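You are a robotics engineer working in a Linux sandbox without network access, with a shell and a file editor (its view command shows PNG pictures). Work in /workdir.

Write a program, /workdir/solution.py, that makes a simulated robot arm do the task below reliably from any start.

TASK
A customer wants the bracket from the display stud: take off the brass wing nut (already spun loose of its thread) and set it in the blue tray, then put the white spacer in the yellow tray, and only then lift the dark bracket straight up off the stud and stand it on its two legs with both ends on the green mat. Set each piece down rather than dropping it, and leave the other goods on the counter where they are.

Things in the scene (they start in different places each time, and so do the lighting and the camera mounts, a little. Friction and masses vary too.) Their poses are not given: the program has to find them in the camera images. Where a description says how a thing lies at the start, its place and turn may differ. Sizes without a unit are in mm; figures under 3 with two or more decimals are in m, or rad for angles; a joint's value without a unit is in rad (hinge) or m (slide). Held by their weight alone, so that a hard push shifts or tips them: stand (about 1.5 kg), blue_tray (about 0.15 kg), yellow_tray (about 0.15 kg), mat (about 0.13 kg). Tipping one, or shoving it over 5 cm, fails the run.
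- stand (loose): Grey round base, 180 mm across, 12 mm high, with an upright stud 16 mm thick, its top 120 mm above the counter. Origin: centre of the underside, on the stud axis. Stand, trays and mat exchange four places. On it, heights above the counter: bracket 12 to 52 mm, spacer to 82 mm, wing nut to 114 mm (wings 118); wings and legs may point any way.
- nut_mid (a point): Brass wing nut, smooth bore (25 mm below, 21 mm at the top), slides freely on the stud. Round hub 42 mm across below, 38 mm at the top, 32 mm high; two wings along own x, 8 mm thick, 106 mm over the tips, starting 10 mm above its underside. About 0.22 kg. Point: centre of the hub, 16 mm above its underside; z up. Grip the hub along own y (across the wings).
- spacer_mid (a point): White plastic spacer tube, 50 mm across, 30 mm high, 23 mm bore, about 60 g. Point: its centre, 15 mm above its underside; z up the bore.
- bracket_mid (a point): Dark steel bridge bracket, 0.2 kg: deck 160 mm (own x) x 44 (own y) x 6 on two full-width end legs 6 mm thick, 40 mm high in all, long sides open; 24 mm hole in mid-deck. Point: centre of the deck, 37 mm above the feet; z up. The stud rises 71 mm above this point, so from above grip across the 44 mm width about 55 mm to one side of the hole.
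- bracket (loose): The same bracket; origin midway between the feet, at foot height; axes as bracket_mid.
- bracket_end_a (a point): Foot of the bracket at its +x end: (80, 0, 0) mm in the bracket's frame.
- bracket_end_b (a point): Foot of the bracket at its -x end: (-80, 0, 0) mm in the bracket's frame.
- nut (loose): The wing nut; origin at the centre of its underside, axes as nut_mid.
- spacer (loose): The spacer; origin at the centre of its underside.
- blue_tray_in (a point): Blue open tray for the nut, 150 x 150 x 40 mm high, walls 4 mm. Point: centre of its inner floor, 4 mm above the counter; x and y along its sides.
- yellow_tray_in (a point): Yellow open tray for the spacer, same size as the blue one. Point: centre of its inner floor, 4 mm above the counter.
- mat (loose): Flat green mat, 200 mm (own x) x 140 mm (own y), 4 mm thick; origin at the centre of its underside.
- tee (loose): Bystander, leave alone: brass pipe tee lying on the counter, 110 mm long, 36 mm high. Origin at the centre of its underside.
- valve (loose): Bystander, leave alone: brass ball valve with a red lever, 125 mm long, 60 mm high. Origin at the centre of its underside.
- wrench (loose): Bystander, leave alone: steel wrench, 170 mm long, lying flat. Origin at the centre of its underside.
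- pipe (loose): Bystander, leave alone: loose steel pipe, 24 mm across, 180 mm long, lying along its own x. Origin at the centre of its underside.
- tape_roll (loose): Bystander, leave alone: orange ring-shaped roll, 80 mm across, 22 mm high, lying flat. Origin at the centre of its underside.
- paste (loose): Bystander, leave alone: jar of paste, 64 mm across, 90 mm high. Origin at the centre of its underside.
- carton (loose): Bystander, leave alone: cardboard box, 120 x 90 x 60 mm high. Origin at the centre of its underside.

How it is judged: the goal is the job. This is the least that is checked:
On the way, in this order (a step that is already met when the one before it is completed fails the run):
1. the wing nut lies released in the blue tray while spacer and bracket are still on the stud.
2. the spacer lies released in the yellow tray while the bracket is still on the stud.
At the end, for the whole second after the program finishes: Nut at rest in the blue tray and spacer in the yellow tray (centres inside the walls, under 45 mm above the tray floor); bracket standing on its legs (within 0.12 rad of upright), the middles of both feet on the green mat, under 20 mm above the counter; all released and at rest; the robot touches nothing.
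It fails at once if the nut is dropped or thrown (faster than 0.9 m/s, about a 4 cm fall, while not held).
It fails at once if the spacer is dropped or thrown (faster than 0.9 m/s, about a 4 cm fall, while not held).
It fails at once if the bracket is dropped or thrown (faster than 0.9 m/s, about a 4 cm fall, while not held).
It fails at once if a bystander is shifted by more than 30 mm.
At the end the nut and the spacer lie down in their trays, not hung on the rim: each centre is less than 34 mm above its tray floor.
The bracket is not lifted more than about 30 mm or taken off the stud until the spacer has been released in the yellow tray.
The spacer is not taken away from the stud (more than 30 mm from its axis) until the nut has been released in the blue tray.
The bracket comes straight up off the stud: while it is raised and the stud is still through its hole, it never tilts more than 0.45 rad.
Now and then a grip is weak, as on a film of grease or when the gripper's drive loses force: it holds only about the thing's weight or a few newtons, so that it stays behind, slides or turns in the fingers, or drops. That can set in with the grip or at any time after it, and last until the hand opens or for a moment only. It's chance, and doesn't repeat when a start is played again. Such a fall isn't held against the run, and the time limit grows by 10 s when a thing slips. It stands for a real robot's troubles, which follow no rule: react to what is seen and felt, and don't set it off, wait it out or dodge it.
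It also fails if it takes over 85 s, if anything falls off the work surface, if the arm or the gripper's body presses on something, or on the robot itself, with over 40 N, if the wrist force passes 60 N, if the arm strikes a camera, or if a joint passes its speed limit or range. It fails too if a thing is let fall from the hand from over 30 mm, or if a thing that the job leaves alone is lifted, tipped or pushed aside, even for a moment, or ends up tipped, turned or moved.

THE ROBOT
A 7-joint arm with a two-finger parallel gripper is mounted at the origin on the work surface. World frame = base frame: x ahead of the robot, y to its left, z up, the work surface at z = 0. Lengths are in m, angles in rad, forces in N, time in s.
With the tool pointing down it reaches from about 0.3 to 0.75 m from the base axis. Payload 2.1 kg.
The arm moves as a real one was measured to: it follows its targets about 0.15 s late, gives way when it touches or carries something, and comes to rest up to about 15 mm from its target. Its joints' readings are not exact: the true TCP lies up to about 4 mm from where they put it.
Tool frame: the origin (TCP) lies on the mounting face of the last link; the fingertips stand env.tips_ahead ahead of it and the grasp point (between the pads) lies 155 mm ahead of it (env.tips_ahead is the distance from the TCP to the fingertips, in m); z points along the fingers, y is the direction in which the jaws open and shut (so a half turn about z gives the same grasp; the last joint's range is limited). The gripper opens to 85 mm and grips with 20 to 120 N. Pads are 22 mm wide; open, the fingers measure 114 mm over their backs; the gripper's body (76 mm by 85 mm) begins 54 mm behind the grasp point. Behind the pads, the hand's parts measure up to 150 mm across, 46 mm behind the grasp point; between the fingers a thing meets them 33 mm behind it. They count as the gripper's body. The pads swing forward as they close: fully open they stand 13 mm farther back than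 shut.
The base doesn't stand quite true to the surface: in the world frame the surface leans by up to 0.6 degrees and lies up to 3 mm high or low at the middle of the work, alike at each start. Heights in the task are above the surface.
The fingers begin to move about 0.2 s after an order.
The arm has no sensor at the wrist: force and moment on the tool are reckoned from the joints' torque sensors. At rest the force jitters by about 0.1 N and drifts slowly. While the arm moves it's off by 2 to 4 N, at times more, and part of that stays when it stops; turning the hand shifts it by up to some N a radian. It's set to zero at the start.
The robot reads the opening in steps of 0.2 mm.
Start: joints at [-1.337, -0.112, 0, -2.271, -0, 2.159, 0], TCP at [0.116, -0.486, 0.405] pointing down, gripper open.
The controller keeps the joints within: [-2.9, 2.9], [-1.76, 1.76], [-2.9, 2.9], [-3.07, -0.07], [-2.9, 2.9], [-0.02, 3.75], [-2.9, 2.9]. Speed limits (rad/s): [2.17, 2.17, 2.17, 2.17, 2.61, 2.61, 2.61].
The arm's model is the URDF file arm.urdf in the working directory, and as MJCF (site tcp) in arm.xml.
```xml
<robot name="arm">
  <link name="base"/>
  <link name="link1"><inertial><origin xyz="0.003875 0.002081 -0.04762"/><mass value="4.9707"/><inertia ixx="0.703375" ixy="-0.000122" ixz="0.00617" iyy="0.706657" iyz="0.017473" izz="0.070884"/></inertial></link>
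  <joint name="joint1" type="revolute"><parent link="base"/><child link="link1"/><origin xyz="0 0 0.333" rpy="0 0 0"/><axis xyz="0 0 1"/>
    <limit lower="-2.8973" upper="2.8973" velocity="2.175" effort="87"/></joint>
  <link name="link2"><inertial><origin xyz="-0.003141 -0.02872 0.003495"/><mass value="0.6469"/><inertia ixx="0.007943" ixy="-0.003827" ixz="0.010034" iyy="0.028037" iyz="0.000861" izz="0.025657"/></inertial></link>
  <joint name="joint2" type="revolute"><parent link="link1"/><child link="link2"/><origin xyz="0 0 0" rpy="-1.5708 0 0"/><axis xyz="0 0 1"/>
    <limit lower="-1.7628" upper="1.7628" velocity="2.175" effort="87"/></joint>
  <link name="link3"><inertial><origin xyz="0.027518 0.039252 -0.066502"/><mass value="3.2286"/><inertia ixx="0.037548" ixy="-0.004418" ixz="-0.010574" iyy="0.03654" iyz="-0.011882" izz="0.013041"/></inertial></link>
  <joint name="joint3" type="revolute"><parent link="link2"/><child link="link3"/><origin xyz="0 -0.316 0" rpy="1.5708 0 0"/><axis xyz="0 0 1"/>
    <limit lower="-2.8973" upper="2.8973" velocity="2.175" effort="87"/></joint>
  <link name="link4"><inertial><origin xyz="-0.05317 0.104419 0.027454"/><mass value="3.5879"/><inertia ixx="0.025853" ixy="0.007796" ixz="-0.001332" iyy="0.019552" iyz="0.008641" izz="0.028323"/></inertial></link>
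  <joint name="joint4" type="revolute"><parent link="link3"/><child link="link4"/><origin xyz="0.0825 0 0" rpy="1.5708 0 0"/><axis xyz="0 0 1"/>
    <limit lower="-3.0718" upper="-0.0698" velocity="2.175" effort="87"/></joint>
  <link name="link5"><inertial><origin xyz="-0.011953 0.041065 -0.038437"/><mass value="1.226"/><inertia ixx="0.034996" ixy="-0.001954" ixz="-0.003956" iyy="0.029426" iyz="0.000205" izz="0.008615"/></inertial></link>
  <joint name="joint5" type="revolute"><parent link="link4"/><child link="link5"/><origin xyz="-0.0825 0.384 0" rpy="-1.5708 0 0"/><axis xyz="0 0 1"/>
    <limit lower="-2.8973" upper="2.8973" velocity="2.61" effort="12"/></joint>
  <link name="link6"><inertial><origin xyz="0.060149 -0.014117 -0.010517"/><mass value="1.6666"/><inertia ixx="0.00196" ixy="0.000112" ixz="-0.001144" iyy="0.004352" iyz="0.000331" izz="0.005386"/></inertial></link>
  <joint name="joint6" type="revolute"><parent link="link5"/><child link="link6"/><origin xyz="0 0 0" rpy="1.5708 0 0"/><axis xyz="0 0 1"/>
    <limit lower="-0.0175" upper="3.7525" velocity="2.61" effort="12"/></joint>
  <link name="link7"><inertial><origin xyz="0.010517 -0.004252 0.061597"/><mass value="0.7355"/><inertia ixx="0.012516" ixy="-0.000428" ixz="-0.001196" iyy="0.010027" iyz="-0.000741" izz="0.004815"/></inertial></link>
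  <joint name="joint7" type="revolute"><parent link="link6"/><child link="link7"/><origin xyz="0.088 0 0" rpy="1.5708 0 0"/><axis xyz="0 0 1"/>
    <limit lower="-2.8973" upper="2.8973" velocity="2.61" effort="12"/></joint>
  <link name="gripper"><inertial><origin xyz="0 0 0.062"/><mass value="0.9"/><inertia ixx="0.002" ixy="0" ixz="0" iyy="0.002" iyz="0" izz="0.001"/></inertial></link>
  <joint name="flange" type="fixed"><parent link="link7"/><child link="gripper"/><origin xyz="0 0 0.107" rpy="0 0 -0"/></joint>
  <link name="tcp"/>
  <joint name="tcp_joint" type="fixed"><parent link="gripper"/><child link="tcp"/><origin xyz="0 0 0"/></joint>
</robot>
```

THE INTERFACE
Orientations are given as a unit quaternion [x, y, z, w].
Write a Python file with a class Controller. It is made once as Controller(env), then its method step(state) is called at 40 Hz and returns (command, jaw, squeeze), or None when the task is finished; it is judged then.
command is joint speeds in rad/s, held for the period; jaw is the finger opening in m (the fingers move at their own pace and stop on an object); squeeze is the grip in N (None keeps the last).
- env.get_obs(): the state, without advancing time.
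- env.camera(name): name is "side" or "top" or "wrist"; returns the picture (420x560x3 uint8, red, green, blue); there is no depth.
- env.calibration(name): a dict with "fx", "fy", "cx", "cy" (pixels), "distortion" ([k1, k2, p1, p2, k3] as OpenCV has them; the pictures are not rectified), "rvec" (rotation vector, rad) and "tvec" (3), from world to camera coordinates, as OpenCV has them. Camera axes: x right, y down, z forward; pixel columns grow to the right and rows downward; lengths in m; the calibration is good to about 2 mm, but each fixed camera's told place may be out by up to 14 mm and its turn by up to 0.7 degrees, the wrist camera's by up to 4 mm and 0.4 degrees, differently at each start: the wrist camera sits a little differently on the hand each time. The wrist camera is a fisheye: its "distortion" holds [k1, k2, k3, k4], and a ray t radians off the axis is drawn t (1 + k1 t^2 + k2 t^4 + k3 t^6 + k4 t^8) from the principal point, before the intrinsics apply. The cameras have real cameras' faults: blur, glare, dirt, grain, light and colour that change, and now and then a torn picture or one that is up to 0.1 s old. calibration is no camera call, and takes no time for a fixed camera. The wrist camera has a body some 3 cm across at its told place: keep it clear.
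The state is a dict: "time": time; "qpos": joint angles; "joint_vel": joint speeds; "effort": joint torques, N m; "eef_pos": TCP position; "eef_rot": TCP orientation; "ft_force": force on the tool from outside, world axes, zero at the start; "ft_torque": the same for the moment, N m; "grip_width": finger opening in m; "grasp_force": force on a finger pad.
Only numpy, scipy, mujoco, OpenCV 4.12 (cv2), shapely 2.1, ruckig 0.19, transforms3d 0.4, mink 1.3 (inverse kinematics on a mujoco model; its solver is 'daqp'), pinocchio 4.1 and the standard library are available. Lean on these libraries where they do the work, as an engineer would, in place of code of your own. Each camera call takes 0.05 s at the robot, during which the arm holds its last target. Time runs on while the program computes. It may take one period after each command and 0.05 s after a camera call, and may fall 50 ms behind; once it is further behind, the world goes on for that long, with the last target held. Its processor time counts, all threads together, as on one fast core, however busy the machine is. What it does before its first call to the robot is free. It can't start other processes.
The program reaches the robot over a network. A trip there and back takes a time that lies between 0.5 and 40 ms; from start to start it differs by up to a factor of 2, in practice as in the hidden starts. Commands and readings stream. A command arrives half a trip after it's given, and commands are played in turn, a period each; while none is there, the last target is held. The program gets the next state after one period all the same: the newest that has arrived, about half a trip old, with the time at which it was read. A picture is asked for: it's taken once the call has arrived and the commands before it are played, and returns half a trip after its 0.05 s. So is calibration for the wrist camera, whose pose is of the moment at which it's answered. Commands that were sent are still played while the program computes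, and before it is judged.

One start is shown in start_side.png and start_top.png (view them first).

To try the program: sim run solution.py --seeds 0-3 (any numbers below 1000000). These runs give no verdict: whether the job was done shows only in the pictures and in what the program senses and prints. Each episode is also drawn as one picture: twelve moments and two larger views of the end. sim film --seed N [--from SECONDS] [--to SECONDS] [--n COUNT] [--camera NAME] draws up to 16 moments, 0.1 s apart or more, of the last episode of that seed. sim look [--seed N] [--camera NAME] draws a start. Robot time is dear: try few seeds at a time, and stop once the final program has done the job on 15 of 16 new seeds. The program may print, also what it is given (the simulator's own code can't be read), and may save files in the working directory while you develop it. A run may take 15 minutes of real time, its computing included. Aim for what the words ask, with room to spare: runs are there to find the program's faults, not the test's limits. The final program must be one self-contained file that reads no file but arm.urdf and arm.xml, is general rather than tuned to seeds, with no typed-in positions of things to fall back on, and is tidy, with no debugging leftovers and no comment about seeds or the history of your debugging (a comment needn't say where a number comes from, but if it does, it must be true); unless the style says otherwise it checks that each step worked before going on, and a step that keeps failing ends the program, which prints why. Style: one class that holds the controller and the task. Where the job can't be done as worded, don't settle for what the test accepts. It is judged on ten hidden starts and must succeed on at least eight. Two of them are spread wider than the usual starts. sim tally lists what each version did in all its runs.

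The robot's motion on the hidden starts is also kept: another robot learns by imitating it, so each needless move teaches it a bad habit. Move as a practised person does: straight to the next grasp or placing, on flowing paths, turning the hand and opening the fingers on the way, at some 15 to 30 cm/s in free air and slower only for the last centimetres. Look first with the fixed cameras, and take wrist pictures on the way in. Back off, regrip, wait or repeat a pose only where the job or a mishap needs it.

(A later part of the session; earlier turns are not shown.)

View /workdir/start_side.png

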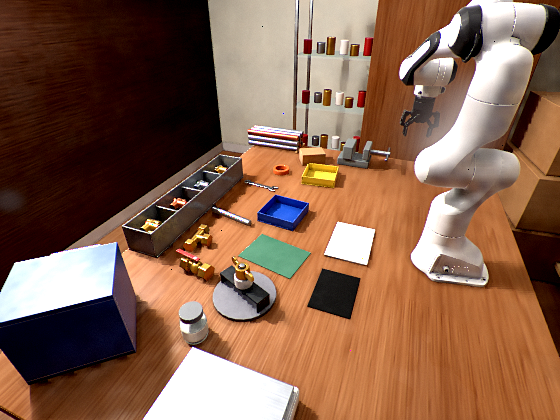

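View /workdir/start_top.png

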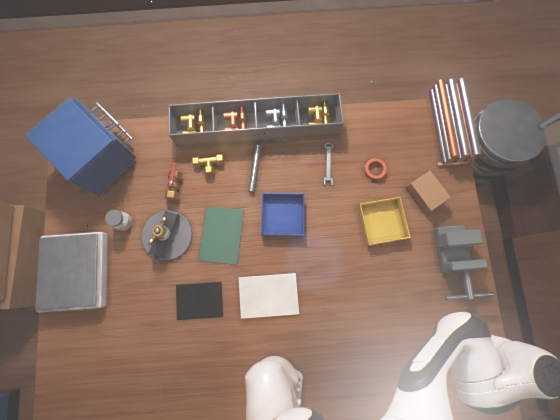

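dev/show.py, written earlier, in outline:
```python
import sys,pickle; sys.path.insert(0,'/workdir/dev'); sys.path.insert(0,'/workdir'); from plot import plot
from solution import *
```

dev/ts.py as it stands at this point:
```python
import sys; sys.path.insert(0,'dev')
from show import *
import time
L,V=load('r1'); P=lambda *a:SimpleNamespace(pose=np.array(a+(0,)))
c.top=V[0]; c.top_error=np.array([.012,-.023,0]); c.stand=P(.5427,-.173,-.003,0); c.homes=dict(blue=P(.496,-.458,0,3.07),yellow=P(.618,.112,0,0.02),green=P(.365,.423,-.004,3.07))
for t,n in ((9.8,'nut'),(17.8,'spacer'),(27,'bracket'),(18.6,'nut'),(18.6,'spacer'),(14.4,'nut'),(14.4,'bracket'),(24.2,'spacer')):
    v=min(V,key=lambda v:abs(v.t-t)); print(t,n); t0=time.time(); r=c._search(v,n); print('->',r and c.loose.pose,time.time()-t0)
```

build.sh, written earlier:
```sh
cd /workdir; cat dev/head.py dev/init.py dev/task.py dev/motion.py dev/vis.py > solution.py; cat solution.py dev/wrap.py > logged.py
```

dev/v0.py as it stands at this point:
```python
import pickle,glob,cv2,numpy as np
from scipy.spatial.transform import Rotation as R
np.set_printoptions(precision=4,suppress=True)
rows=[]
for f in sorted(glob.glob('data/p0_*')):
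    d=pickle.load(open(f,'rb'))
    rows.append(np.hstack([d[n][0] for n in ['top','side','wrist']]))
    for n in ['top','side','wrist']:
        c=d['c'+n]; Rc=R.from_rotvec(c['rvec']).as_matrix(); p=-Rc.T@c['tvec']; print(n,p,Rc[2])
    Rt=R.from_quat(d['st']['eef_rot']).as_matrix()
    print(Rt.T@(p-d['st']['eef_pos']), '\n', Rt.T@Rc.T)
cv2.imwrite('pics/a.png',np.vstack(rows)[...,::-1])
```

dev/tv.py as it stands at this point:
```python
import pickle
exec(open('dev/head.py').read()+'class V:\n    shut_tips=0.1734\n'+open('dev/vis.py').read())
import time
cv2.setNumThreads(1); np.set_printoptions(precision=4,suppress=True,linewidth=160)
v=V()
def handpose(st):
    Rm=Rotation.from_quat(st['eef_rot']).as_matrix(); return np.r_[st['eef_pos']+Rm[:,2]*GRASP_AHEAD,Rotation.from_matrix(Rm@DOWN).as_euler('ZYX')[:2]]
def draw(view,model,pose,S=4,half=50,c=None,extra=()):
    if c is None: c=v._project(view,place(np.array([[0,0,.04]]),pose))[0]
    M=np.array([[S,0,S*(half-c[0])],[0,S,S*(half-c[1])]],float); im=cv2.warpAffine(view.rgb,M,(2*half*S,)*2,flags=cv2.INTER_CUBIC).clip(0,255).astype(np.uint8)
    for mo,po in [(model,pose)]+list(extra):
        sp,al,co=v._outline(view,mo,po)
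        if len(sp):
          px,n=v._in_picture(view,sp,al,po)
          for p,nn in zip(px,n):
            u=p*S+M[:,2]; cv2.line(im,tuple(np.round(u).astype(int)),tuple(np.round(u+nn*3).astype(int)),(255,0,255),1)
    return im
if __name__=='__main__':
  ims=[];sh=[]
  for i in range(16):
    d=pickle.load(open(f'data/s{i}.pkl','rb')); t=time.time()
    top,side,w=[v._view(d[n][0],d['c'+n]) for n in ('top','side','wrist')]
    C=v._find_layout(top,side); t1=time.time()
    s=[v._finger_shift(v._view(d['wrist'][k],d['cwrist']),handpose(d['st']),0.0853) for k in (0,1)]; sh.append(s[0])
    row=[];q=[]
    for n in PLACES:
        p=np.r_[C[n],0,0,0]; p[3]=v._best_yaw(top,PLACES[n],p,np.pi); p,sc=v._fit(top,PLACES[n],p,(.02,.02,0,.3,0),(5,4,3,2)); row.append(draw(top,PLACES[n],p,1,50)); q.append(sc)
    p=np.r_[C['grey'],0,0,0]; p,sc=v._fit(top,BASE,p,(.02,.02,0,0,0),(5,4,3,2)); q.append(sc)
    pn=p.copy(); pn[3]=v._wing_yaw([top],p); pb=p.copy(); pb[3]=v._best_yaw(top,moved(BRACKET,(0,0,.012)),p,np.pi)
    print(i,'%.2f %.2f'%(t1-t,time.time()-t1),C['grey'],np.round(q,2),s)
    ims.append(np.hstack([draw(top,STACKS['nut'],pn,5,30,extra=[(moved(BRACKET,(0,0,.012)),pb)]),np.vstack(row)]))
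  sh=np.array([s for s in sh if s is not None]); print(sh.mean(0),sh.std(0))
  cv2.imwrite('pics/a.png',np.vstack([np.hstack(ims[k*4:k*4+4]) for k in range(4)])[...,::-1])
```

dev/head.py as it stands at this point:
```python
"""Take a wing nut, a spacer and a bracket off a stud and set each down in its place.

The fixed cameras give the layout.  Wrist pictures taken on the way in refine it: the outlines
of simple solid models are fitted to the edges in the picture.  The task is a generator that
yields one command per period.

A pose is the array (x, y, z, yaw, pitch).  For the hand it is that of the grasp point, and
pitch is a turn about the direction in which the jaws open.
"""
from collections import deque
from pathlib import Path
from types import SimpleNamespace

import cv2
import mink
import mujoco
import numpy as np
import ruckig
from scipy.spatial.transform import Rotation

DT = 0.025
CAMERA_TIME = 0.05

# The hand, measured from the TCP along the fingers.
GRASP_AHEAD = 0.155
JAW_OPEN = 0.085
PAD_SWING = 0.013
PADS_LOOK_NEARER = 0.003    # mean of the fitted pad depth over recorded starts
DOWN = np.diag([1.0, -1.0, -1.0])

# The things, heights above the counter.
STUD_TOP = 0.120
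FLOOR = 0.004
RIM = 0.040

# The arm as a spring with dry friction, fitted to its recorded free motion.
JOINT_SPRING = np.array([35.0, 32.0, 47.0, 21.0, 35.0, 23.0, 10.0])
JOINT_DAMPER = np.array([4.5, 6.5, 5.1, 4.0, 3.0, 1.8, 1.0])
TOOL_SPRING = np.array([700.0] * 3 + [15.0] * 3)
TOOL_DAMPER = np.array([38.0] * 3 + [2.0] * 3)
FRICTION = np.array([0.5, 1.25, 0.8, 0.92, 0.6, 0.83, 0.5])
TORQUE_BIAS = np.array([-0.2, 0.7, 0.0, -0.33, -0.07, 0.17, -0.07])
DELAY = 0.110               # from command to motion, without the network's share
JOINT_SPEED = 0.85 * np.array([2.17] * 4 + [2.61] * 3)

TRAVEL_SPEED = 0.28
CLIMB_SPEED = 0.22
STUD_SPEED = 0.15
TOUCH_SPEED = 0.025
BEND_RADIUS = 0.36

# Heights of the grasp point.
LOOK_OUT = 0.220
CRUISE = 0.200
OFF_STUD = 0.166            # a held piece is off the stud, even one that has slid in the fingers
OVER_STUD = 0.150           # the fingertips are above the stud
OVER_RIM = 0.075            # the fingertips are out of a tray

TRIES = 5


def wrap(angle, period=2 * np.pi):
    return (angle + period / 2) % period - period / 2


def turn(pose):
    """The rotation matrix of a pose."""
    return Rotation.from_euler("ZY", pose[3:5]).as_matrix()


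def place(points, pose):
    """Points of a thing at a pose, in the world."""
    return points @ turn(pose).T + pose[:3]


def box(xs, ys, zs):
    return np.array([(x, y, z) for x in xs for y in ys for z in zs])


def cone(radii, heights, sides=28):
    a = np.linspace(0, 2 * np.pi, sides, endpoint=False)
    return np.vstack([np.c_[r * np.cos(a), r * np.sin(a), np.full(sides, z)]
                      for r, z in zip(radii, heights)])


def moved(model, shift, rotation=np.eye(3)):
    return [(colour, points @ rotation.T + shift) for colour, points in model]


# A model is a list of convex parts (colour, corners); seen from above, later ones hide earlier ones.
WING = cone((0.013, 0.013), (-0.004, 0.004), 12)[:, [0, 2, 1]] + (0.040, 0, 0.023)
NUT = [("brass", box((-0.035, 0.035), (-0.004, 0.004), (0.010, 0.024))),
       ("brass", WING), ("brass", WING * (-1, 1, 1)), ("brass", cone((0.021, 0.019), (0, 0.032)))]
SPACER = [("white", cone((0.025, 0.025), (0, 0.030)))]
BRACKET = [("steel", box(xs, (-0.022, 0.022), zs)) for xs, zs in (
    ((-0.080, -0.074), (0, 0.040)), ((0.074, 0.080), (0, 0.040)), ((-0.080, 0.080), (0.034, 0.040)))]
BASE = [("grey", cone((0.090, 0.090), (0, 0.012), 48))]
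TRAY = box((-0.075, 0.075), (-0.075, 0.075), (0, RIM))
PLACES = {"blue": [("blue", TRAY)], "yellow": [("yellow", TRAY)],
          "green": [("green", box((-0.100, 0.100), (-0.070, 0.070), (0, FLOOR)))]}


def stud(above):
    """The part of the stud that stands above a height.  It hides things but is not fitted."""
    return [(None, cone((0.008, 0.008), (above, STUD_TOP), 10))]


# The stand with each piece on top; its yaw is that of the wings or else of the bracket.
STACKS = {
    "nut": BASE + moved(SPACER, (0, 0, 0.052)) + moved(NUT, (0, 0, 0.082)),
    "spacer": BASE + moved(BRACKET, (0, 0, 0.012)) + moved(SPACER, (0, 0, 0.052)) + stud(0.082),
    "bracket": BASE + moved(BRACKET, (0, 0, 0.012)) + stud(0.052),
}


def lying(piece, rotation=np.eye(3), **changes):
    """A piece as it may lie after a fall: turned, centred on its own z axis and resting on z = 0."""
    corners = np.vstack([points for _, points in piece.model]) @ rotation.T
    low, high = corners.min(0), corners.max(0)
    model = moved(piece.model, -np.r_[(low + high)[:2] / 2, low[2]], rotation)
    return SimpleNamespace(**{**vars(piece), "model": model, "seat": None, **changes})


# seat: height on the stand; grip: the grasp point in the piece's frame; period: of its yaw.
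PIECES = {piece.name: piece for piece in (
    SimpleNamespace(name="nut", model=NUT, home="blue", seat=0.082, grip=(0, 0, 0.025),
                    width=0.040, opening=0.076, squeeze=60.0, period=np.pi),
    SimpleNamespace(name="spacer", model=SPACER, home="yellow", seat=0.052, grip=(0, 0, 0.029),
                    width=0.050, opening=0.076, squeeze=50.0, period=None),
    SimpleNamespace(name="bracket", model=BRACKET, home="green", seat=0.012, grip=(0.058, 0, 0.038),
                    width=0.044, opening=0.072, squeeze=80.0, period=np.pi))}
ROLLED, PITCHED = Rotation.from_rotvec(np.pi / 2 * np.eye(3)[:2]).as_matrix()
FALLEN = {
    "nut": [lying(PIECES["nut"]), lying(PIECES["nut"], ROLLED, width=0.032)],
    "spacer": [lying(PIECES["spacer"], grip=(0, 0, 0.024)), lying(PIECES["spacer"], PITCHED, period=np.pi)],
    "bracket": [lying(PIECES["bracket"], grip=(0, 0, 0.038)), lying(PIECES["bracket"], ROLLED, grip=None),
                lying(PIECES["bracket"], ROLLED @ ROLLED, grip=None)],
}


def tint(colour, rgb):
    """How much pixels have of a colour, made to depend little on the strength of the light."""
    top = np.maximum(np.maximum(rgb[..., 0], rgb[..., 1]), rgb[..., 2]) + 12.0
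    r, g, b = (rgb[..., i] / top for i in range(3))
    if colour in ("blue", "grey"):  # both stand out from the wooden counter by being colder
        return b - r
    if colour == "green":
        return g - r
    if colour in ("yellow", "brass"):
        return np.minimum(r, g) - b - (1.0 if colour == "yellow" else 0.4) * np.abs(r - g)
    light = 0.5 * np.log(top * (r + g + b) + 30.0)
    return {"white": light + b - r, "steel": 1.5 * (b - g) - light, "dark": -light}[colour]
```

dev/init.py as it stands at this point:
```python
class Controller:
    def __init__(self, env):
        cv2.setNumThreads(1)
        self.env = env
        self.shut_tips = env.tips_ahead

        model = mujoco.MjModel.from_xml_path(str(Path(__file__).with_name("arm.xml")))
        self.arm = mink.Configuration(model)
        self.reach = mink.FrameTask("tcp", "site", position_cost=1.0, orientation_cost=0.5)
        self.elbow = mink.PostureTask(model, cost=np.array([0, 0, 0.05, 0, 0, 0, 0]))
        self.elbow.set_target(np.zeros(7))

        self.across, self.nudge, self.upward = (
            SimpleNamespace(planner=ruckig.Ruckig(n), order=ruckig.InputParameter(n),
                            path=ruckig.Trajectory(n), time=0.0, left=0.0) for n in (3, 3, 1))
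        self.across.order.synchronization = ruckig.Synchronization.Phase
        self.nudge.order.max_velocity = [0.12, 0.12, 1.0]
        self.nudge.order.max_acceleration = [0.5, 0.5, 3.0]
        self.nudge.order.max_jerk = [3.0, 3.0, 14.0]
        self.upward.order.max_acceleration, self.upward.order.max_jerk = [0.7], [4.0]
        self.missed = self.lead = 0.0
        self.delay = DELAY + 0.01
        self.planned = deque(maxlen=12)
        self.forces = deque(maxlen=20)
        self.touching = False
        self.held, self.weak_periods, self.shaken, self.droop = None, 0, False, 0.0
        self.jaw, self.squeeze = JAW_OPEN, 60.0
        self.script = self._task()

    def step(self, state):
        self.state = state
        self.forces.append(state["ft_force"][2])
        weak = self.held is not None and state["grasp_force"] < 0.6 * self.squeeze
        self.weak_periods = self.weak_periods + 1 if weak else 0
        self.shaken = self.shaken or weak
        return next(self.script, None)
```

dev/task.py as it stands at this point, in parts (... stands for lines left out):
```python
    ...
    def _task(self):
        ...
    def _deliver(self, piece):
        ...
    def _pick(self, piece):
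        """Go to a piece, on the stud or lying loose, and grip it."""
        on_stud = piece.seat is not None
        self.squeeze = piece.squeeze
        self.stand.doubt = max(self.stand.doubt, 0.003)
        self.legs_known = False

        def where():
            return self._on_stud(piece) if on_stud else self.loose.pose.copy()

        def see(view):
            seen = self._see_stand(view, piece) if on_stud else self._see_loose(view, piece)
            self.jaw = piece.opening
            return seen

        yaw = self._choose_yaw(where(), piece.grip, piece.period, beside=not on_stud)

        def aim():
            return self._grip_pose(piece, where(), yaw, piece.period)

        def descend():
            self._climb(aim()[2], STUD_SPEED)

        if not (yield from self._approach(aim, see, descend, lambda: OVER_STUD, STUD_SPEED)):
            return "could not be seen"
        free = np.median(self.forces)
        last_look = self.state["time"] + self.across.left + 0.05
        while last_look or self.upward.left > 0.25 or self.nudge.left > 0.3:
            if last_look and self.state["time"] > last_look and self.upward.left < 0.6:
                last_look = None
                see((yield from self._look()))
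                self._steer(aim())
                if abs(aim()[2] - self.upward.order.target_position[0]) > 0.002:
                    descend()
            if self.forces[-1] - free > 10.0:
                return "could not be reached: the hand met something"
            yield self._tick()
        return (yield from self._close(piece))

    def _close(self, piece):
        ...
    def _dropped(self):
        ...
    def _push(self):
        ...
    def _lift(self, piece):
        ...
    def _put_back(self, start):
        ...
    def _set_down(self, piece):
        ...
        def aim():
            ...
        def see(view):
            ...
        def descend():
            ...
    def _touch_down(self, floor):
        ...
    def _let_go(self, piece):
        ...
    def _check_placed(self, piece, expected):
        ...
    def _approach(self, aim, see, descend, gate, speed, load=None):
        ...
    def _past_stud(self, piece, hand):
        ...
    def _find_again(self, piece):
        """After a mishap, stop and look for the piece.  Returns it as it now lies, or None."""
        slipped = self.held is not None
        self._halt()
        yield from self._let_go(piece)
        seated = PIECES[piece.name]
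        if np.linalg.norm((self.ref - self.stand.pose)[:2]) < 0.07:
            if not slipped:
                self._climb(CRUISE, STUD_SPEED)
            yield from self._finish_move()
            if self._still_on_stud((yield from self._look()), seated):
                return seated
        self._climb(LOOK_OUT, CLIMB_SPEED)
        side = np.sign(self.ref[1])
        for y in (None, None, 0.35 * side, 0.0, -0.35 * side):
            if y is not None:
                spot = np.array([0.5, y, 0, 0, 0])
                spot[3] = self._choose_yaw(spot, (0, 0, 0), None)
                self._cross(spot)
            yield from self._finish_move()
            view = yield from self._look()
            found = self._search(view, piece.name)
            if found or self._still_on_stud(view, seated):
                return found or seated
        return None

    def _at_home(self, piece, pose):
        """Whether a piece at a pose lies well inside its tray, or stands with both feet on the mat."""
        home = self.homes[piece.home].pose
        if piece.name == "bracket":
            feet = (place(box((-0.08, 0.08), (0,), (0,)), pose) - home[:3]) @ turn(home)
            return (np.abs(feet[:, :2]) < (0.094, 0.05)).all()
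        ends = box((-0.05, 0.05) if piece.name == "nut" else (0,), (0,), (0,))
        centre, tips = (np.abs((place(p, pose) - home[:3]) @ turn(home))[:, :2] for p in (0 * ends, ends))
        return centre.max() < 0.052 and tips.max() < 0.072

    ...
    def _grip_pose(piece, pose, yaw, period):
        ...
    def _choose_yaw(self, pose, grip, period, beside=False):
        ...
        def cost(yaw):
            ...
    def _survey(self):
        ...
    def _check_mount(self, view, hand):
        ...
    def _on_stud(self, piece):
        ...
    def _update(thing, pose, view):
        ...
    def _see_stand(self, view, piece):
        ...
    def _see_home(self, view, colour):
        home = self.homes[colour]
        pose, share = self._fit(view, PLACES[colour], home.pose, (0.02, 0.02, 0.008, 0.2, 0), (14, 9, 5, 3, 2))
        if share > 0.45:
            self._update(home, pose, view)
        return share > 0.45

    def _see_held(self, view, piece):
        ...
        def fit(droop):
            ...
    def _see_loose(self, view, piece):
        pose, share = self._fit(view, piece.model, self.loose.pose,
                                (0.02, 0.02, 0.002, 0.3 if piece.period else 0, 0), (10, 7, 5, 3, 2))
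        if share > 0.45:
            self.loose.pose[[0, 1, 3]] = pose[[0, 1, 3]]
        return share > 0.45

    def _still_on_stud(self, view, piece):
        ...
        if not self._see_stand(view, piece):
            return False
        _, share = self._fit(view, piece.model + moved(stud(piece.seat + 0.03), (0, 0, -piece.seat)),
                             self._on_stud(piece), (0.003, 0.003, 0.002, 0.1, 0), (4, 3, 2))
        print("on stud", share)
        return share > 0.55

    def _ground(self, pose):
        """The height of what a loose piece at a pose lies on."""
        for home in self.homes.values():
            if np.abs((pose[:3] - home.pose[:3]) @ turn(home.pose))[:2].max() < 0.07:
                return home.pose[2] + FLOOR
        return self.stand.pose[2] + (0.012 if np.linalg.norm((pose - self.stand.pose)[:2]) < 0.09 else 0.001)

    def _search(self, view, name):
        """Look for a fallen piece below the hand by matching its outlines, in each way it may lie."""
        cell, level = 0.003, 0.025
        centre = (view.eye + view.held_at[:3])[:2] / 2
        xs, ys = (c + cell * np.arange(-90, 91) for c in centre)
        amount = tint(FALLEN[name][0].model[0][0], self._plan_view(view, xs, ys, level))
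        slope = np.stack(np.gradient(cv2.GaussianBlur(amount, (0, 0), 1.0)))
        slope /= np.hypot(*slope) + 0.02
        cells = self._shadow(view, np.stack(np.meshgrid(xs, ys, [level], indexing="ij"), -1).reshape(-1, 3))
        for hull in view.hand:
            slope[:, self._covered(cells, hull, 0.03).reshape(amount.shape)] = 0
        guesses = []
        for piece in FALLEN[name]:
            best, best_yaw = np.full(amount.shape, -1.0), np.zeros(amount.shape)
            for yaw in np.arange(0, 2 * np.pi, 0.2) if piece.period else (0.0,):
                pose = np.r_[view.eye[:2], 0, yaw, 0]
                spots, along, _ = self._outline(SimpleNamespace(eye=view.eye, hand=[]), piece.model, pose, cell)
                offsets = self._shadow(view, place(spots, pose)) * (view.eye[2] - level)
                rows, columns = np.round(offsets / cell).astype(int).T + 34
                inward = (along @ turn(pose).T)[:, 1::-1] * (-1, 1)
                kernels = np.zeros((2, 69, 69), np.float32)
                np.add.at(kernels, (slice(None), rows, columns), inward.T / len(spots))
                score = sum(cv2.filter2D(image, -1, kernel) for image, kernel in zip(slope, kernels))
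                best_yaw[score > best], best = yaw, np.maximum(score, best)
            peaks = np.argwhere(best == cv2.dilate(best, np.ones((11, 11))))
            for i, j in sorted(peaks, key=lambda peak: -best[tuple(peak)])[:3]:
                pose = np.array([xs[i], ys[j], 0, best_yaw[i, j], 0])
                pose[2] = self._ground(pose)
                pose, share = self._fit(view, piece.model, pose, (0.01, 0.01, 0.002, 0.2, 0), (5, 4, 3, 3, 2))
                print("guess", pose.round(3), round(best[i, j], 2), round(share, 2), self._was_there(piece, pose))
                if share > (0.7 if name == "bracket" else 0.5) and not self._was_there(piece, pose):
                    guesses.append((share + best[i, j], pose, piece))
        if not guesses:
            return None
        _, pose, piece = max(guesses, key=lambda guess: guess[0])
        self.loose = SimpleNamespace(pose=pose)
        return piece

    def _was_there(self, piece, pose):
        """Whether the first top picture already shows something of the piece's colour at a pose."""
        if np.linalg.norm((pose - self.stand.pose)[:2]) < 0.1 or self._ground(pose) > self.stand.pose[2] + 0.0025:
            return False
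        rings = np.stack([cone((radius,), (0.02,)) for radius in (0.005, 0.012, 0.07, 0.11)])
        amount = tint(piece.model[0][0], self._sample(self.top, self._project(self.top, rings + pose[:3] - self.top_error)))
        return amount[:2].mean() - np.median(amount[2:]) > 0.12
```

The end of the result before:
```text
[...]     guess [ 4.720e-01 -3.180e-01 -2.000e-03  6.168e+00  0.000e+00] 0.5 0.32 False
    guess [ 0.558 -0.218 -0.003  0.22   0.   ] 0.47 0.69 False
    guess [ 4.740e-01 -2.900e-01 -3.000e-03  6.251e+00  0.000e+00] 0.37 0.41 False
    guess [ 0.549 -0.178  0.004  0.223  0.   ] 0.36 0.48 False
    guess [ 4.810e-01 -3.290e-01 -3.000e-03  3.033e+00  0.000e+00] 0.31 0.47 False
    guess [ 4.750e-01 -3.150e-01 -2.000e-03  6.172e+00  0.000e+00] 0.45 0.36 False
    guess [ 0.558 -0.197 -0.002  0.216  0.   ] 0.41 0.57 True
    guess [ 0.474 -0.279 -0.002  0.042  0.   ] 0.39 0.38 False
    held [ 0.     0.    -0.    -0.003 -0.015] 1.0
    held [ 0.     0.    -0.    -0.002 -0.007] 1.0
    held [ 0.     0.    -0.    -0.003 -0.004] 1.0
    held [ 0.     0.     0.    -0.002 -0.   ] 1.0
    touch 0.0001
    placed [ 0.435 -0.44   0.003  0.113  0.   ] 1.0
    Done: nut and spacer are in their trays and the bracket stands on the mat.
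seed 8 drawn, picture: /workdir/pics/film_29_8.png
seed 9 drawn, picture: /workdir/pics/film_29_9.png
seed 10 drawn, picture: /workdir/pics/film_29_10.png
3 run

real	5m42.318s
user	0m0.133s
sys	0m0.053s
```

```bash
cd /workdir; cat > dev/raw.py <<'E'
import sys; sys.path.insert(0,'dev')
from show import *
ims=[]
for a in sys.argv[1:]:
    n,t0,t1=a.split(':'); L,V=load(n)
    for v in V[3:]:
        if float(t0)<=v.t<=float(t1):
            im=v.raw[:340,40:515].copy(); cv2.putText(im,'%s %.1f'%(n,v.t),(3,14),0,.5,(255,255,255),1); ims.append(im)
while len(ims)%4: ims.append(ims[0]*0)
cv2.imwrite('pics/a.png',np.vstack([np.hstack(ims[k:k+4]) for k in range(0,len(ims),4)])[...,::-1])
E
python dev/raw.py d8:5.5:13 d9:7:16 d10:21.4:23
```

View /workdir/pics/a.png

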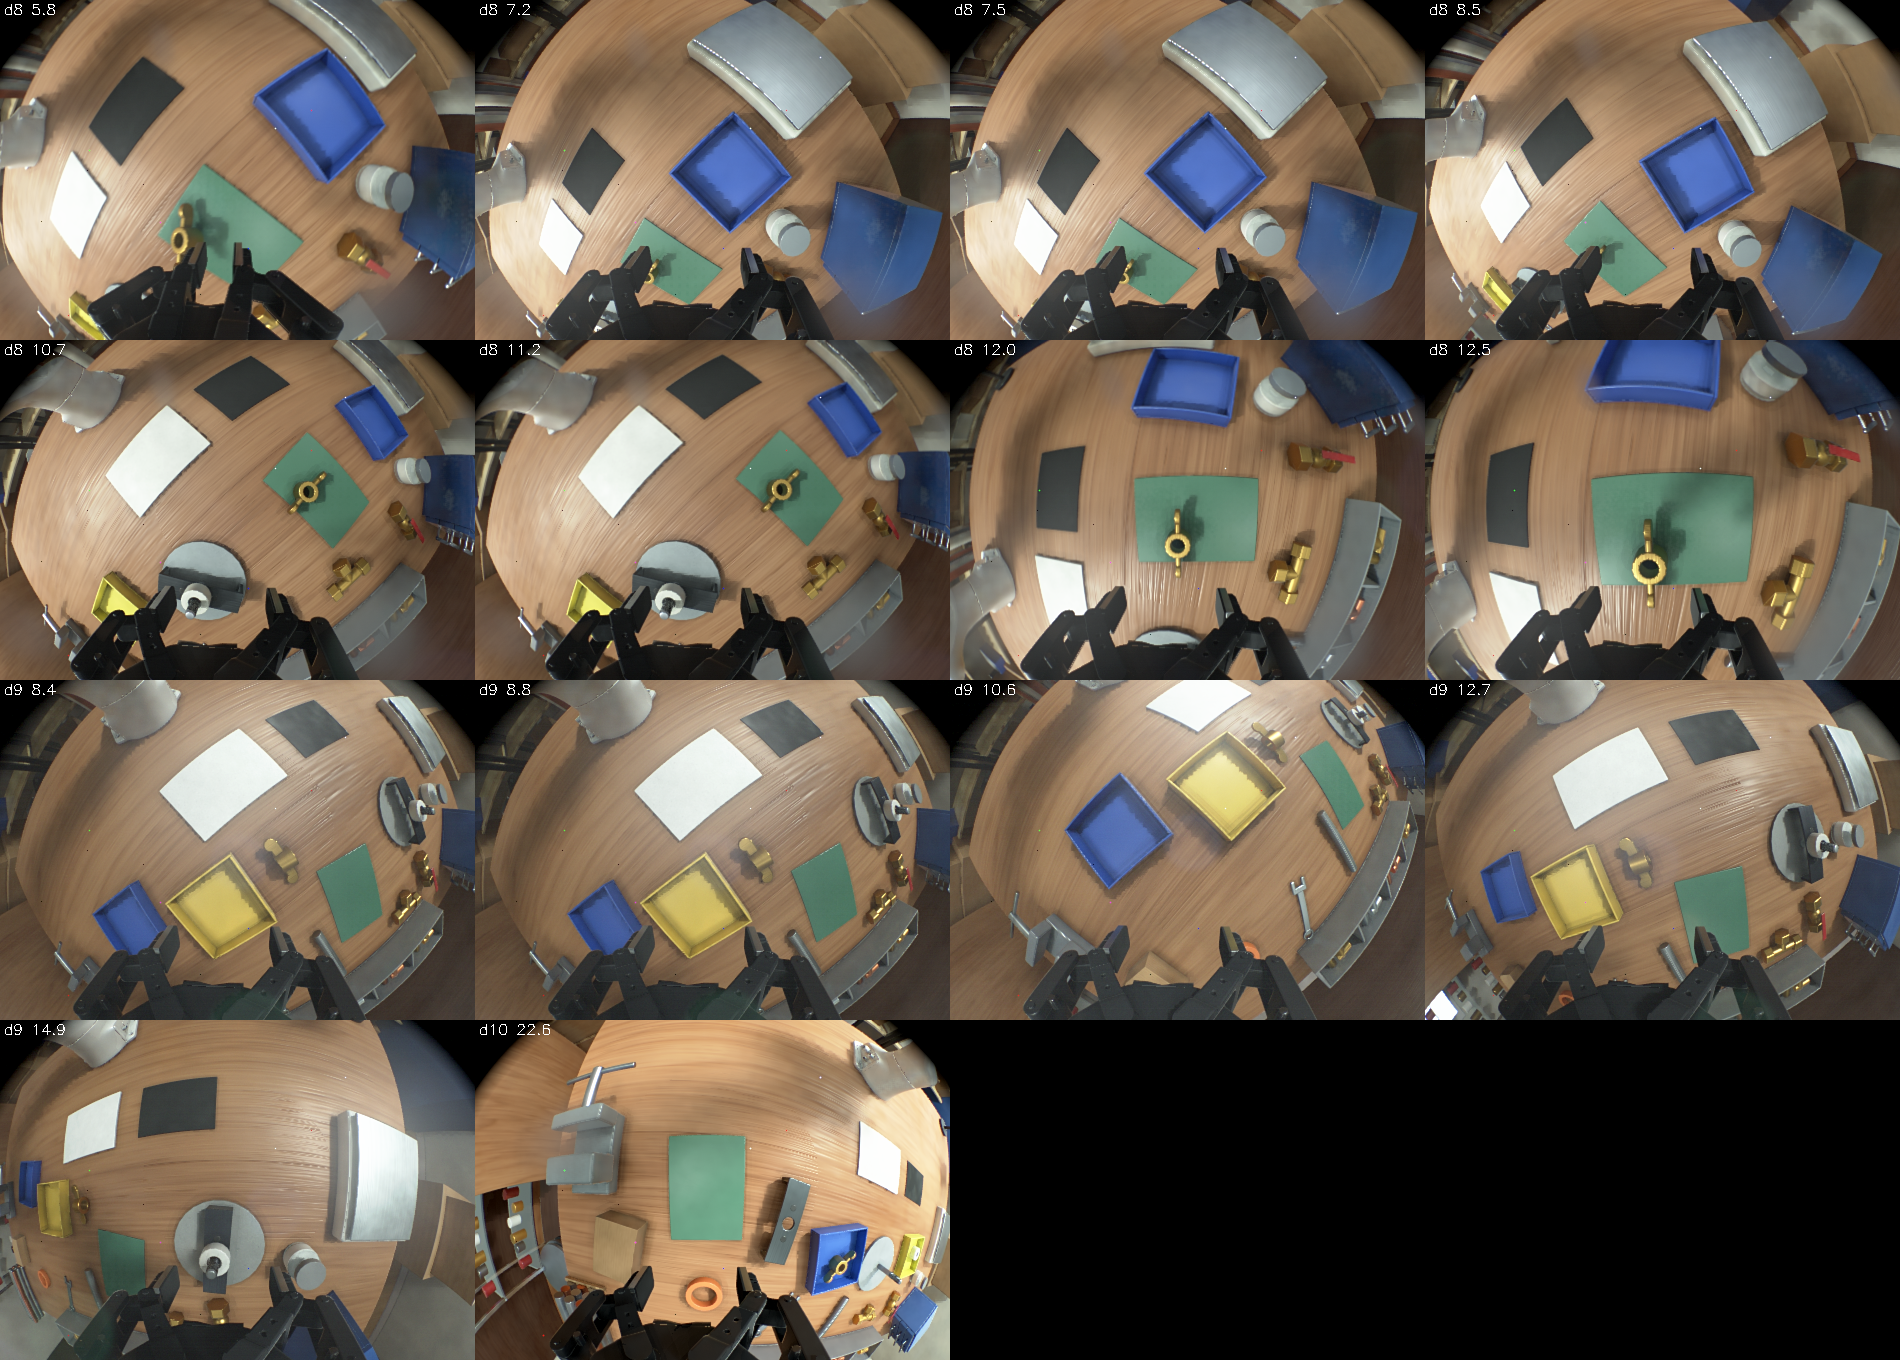

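```bash
cd /workdir; cat > dev/tn.py <<'E'
import sys; sys.path.insert(0,'dev')
from show import *
L,V=load('d9'); rows=[]
for t in (8.4,12.7):
    v=min(V,key=lambda v:abs(v.t-t)); P=FALLEN['nut'][1]; row=[]
    for p0,sp in (([.453,-.015,-.002,0,0],(.01,.01,.002,.2,0)),([.453,-.015,-.002,0,.3],(.01,.01,.002,.2,.2)),([.453,-.015,-.002,0,-.3],(.01,.01,.002,.2,.2))):
        p,sh=c._fit(v,P.model,p0,sp,(5,4,3,3,2)); print(p,sh)
        u=c._project(v,np.array([[.453,-.015,.02]]))[0]; S=5; M=np.array([[S,0,175-S*u[0]],[0,S,175-S*u[1]]]); im=cv2.warpAffine(v.raw,M,(350,350),flags=cv2.INTER_CUBIC)
        if not row: row=[im.copy(),cv2.cvtColor(np.clip(cv2.warpAffine(tint('brass',v.rgb),M,(350,350))*600+30,0,255).astype(np.uint8),cv2.COLOR_GRAY2RGB)]
        s,al,co=c._outline(v,P.model,p)
        for x in c._in_picture(v,s,al,p)[0]: cv2.circle(im,tuple(np.round(x*S+M[:,2]).astype(int)),1,(255,0,255),-1)
        row.append(im)
    rows.append(np.hstack(row))
cv2.imwrite('pics/a.png',np.vstack(rows)[...,::-1])
E
python dev/tn.py
```

View /workdir/pics/a.png

```text
[ 0.449 -0.015 -0.002 -0.05   0.   ] 0.3941160459858431
[ 0.451 -0.015 -0.002 -0.024  0.352] 0.5587455484677445
[ 0.454 -0.015 -0.002 -0.063 -0.291] 0.3761515101151807
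[ 0.457 -0.016 -0.002 -0.008  0.   ] 0.39974085370906526
[ 0.45  -0.015 -0.002 -0.031  0.353] 0.4465041931663804
[ 0.459 -0.016 -0.002  0.081 -0.412] 0.46078166135532017
```

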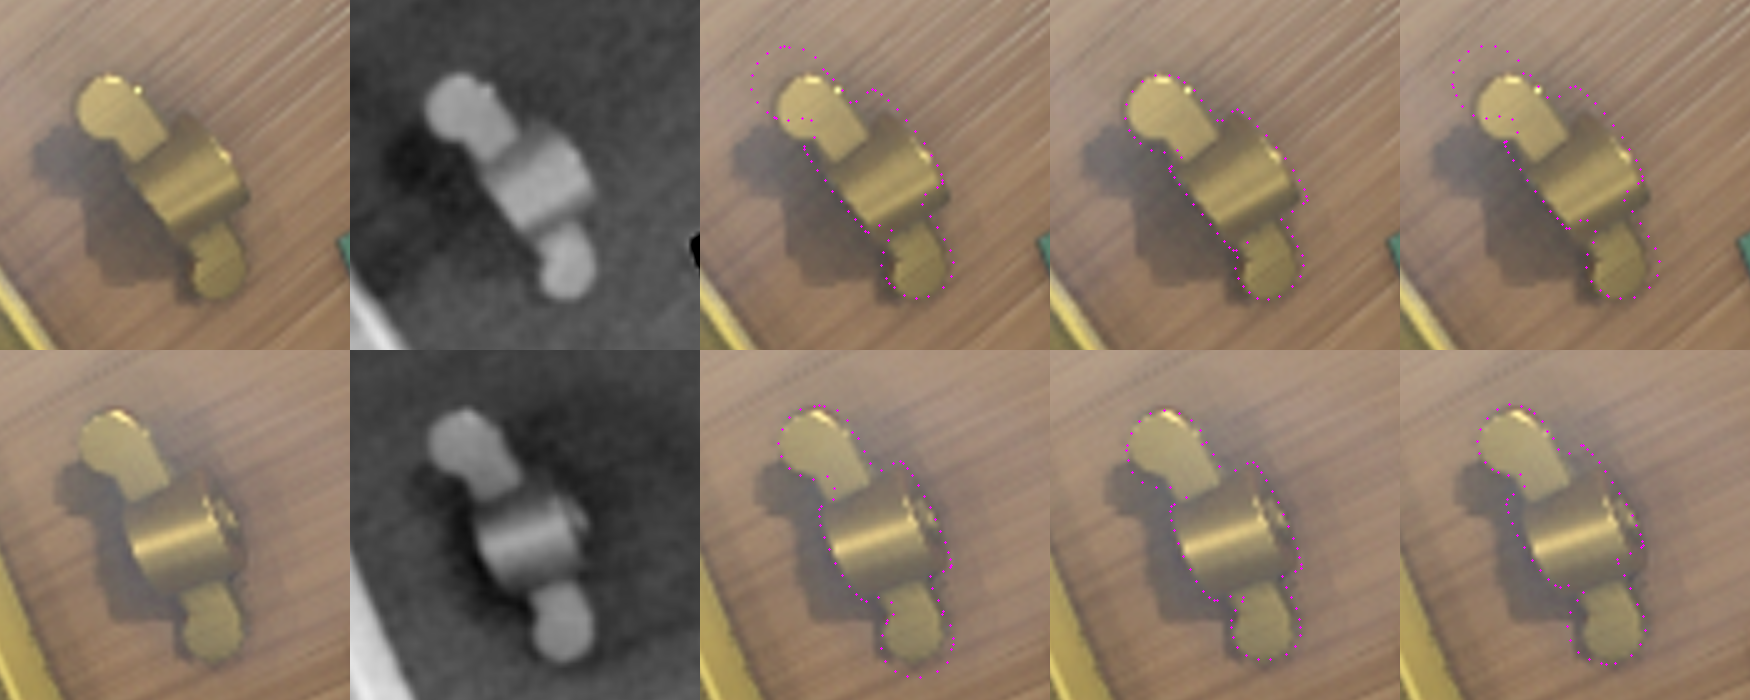

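```bash
cd /workdir; python - <<'E'
def sub(s,a,b,n=1):
    assert s.count(a)>=1,a
    return s.replace(a,b)
s=open('dev/head.py').read()
s=sub(s,"WING = cone((0.013, 0.013), (-0.004, 0.004), 12)[:, [0, 2, 1]] + (0.040, 0, 0.023)","WING = cone((0.012, 0.012), (-0.004, 0.004), 12)[:, [0, 2, 1]] + (0.041, 0, 0.024)")
s=sub(s,'''box((-0.035, 0.035), (-0.004, 0.004), (0.010, 0.024))''','''box((-0.036, 0.036), (-0.003, 0.003), (0.012, 0.026))''')
a=s.index('def lying'); b=s.index('# seat: height')
s=s[:a]+'''def lying(piece, roll=0.0, pitch=0.0, **changes):
    """A piece as it may lie after a fall: turned, centred on its own z axis and resting on z = 0."""
    rotation = Rotation.from_euler("xy", (roll, pitch)).as_matrix()
    corners = np.vstack([points for _, points in piece.model]) @ rotation.T
    low, high = corners.min(0), corners.max(0)
    model = moved(piece.model, -np.r_[(low + high)[:2] / 2, low[2]], rotation)
    return SimpleNamespace(**{**vars(piece), "model": model, "seat": None, **changes})


'''+s[b:]
a=s.index('ROLLED, PITCHED'); b=s.index('def tint')
s=s[:a]+'''# On its side the nut tips onto one wing.  A bracket that is off its legs has no grip that helps.
FALLEN = {
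    "nut": [lying(PIECES["nut"])] + [lying(PIECES["nut"], np.pi / 2, tip, width=0.032) for tip in (-0.35, 0.35)],
    "spacer": [lying(PIECES["spacer"], grip=(0, 0, 0.024)), lying(PIECES["spacer"], 0, np.pi / 2, period=np.pi)],
    "bracket": [lying(PIECES["bracket"], grip=(0, 0, 0.038))]
    + [lying(PIECES["bracket"], roll, grip=None) for roll in (np.pi / 2, np.pi)],
}


'''+s[b:]
open('dev/head.py','w').write(s)

s=open('dev/init.py').read()
s=sub(s,'''        self.shaken = self.shaken or weak
''','''        self.shaken = self.shaken or weak
        if state["grasp_force"] > 2.0:
            self.last_felt = self.ref
''')
open('dev/init.py','w').write(s)

s=open('dev/task.py').read()
s=sub(s,'''        self.squeeze = piece.squeeze
        self.stand.doubt''','''        self.squeeze, self.last_felt = piece.squeeze, None
        self.stand.doubt''')
a=s.index('        self._climb(LOOK_OUT'); b=s.index('    def _at_home')
s=s[:a]+'''        self._climb(LOOK_OUT, CLIMB_SPEED)
        while self.ref[2] < OVER_STUD:
            yield self._tick()
        site = place(-np.array(piece.grip), self.ref if self.last_felt is None else self.last_felt)[:2]
        # The hand hides what lies beyond the fingers, so it goes a little past the likely site.
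        ahead = turn(self.ref)[:2, 0]
        side = np.sign(site[1])
        for spot in (site + 0.04 * ahead, site + 0.2 * ahead, (0.5, 0.35 * side), (0.5, 0), (0.5, -0.35 * side)):
            radius = np.hypot(*spot)
            hand = np.r_[np.multiply(spot, np.clip(radius, 0.36, 0.72) / radius), 0, self.ref[3], 0]
            hand[3] = self._choose_yaw(hand, (0, 0, 0), None)
            self._cross(hand)
            yield from self._finish_move()
            view = yield from self._look()
            found = self._search(view, piece.name, site)
            if found or self._still_on_stud(view, seated):
                return found or seated
        return None

'''+s[b:]
s=sub(s,"def _search(self, view, name):","def _search(self, view, name, site):")
a=s.index('                pose, share = self._fit(view, piece.model, pose, (0.01, 0.01, 0.002, 0.2, 0), (5, 4, 3, 3, 2))'); b=s.index('        if not guesses')
s=s[:a]+'''                pose, share = self._fit(view, piece.model, pose, (0.01, 0.01, 0.003, 0.2, 0.1), (5, 4, 3, 3, 2))
                if share > 0.38: print("guess", np.round(pose, 3).tolist(), round(best[i, j], 2), round(share, 2), self._was_there(piece, pose))
                if share > (0.7 if name == "bracket" else 0.45) and not self._was_there(piece, pose):
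                    guesses.append((share + best[i, j] - np.linalg.norm(pose[:2] - site), pose, piece))
'''+s[b:]
a=s.index('    def _was_there')
s=s[:a]+'''    def _was_there(self, piece, pose):
        """Whether the first top picture shows something of the piece's colour at a pose: a bystander."""
        if np.linalg.norm((pose - self.stand.pose)[:2]) < 0.1 or self._home_under(pose):
            return False
        rings = np.stack([cone((radius,), (0.02,)) for radius in (0.006, 0.012, 0.018, 0.07, 0.1, 0.13)])
        pixels = self._project(self.top, rings + pose[:3] - self.top_error)
        amount = tint(piece.model[0][0], self._sample(self.top, pixels))
        return np.percentile(amount[:3], 70) - np.median(amount[3:]) > (0.07 if piece.name == "nut" else 0.15)

'''
a=s.index('    def _ground'); b=s.index('    def _search')
s=s[:a]+'''    def _home_under(self, pose):
        """The tray or mat in which a pose lies, or None."""
        for home in self.homes.values():
            if np.abs((pose[:3] - home.pose[:3]) @ turn(home.pose))[:2].max() < 0.062:
                return home
        return None

    def _ground(self, pose):
        """The height of what a loose piece at a pose lies on."""
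        home = self._home_under(pose)
        if home:
            return home.pose[2] + FLOOR
        return self.stand.pose[2] + (0.012 if np.linalg.norm((pose - self.stand.pose)[:2]) < 0.09 else 0.002)

'''+s[b:]
s=sub(s,"        if share > 0.45:\n            self.loose.pose[[0, 1, 3]] = pose[[0, 1, 3]]\n        return share > 0.45","        if share > 0.35:\n            self.loose.pose[[0, 1, 3]] = pose[[0, 1, 3]]\n        return share > 0.35")
open('dev/task.py','w').write(s)
E
sh dev/build.sh; cat > dev/ts.py <<'E'
import sys; sys.path.insert(0,'dev')
from show import *
import time
def setup(n):
    L,V=load(n); c.top=V[0]; c.homes={}
    for v in V:
        for m,o,p,sh in v.fits:
            if m is not None and m[0][0] in PLACES and sh>.5: c.homes[m[0][0]]=SimpleNamespace(pose=p.copy())
            if m is not None and m[0][0]=='grey' and sh>.6 and v.t<6: c.stand=SimpleNamespace(pose=p.copy())
    c.top_error=(c.stand.pose-V[0].fits[-1][2])[:3]*[1,1,0]
    return V
if __name__=='__main__':
  for n,ts,name in (('d9',(8.4,10.6,12.7,14.9),'nut'),('d8',(7.2,10.7,12.5),'nut'),('r1',(9.8,14.4,18.6),'nut'),('r4',(16,17),'nut'),('r7',(18,19,20),'nut')):
    V=setup(n)
    for t in ts:
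        v=min(V,key=lambda v:abs(v.t-t)); print(n,t); r=c._search(v,name,v.held_at[:2]); print('->',r and (c.loose.pose,r.width))
  ims=[]
  for n in ('d9','d8','r1','r6','r5','r2'):
    V=setup(n); im=V[0].raw.copy()
    for x in np.arange(.33,.76,.012):
      for y in np.arange(-.6,.6,.012):
        p=np.array([x,y,0,0,0]); u=c._project(V[0],p[None,:3]+[0,0,.02]-c.top_error)[0].astype(int)
        if c._was_there(FALLEN['nut'][0],p): im[u[1],u[0]]=(0,0,255)
    ims.append(cv2.resize(im[110:300,70:480],None,fx=2,fy=2,interpolation=0))
  cv2.imwrite('pics/a.png',np.vstack([np.hstack(ims[k:k+2]) for k in (0,2,4)])[...,::-1])
E
python dev/ts.py
```

View /workdir/pics/a.png

```text
d9 8.4
guess [0.457, -0.015, -0.002, 6.245, 0.021] 0.4 0.59 False
-> (array([ 0.457, -0.015, -0.002,  6.245,  0.021]), 0.032)
d9 10.6
guess [0.412, -0.215, -0.001, -0.144, 0.019] 0.27 0.39 True
-> None
d9 12.7
guess [0.454, -0.015, -0.001, 0.072, 0.012] 0.39 0.44 False
guess [0.457, -0.015, -0.002, -0.06, 0.02] 0.38 0.54 False
-> (array([ 0.457, -0.015, -0.002, -0.06 ,  0.02 ]), 0.032)
d9 14.9
-> None
d8 7.2
-> None
d8 10.7
guess [0.526, 0.164, -0.002, 4.81, -0.027] 0.58 0.87 False
guess [0.526, 0.163, -0.002, 1.744, -0.004] 0.46 0.53 False
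-> (array([ 0.526,  0.164, -0.002,  4.81 , -0.027]), 0.04)
d8 12.5
guess [0.521, 0.162, -0.002, 4.821, 0.014] 0.65 0.93 False
guess [0.519, 0.164, -0.002, 4.847, 0.0] 0.43 0.38 False
-> (array([ 0.521,  0.162, -0.002,  4.821,  0.014]), 0.04)
r1 9.8
guess [0.494, -0.463, 0.005, 3.859, -0.007] 0.5 0.81 False
guess [0.49, -0.466, 0.005, 0.761, 0.0] 0.41 0.42 False
guess [0.492, -0.464, 0.006, 0.753, -0.014] 0.41 0.41 False
-> (array([ 0.494, -0.463,  0.005,  3.859, -0.007]), 0.04)
r1 14.4
-> None
r1 18.6
-> None
r4 16
-> None
r4 17
-> None
r7 18
-> None
r7 19
-> None
r7 20
-> None
```

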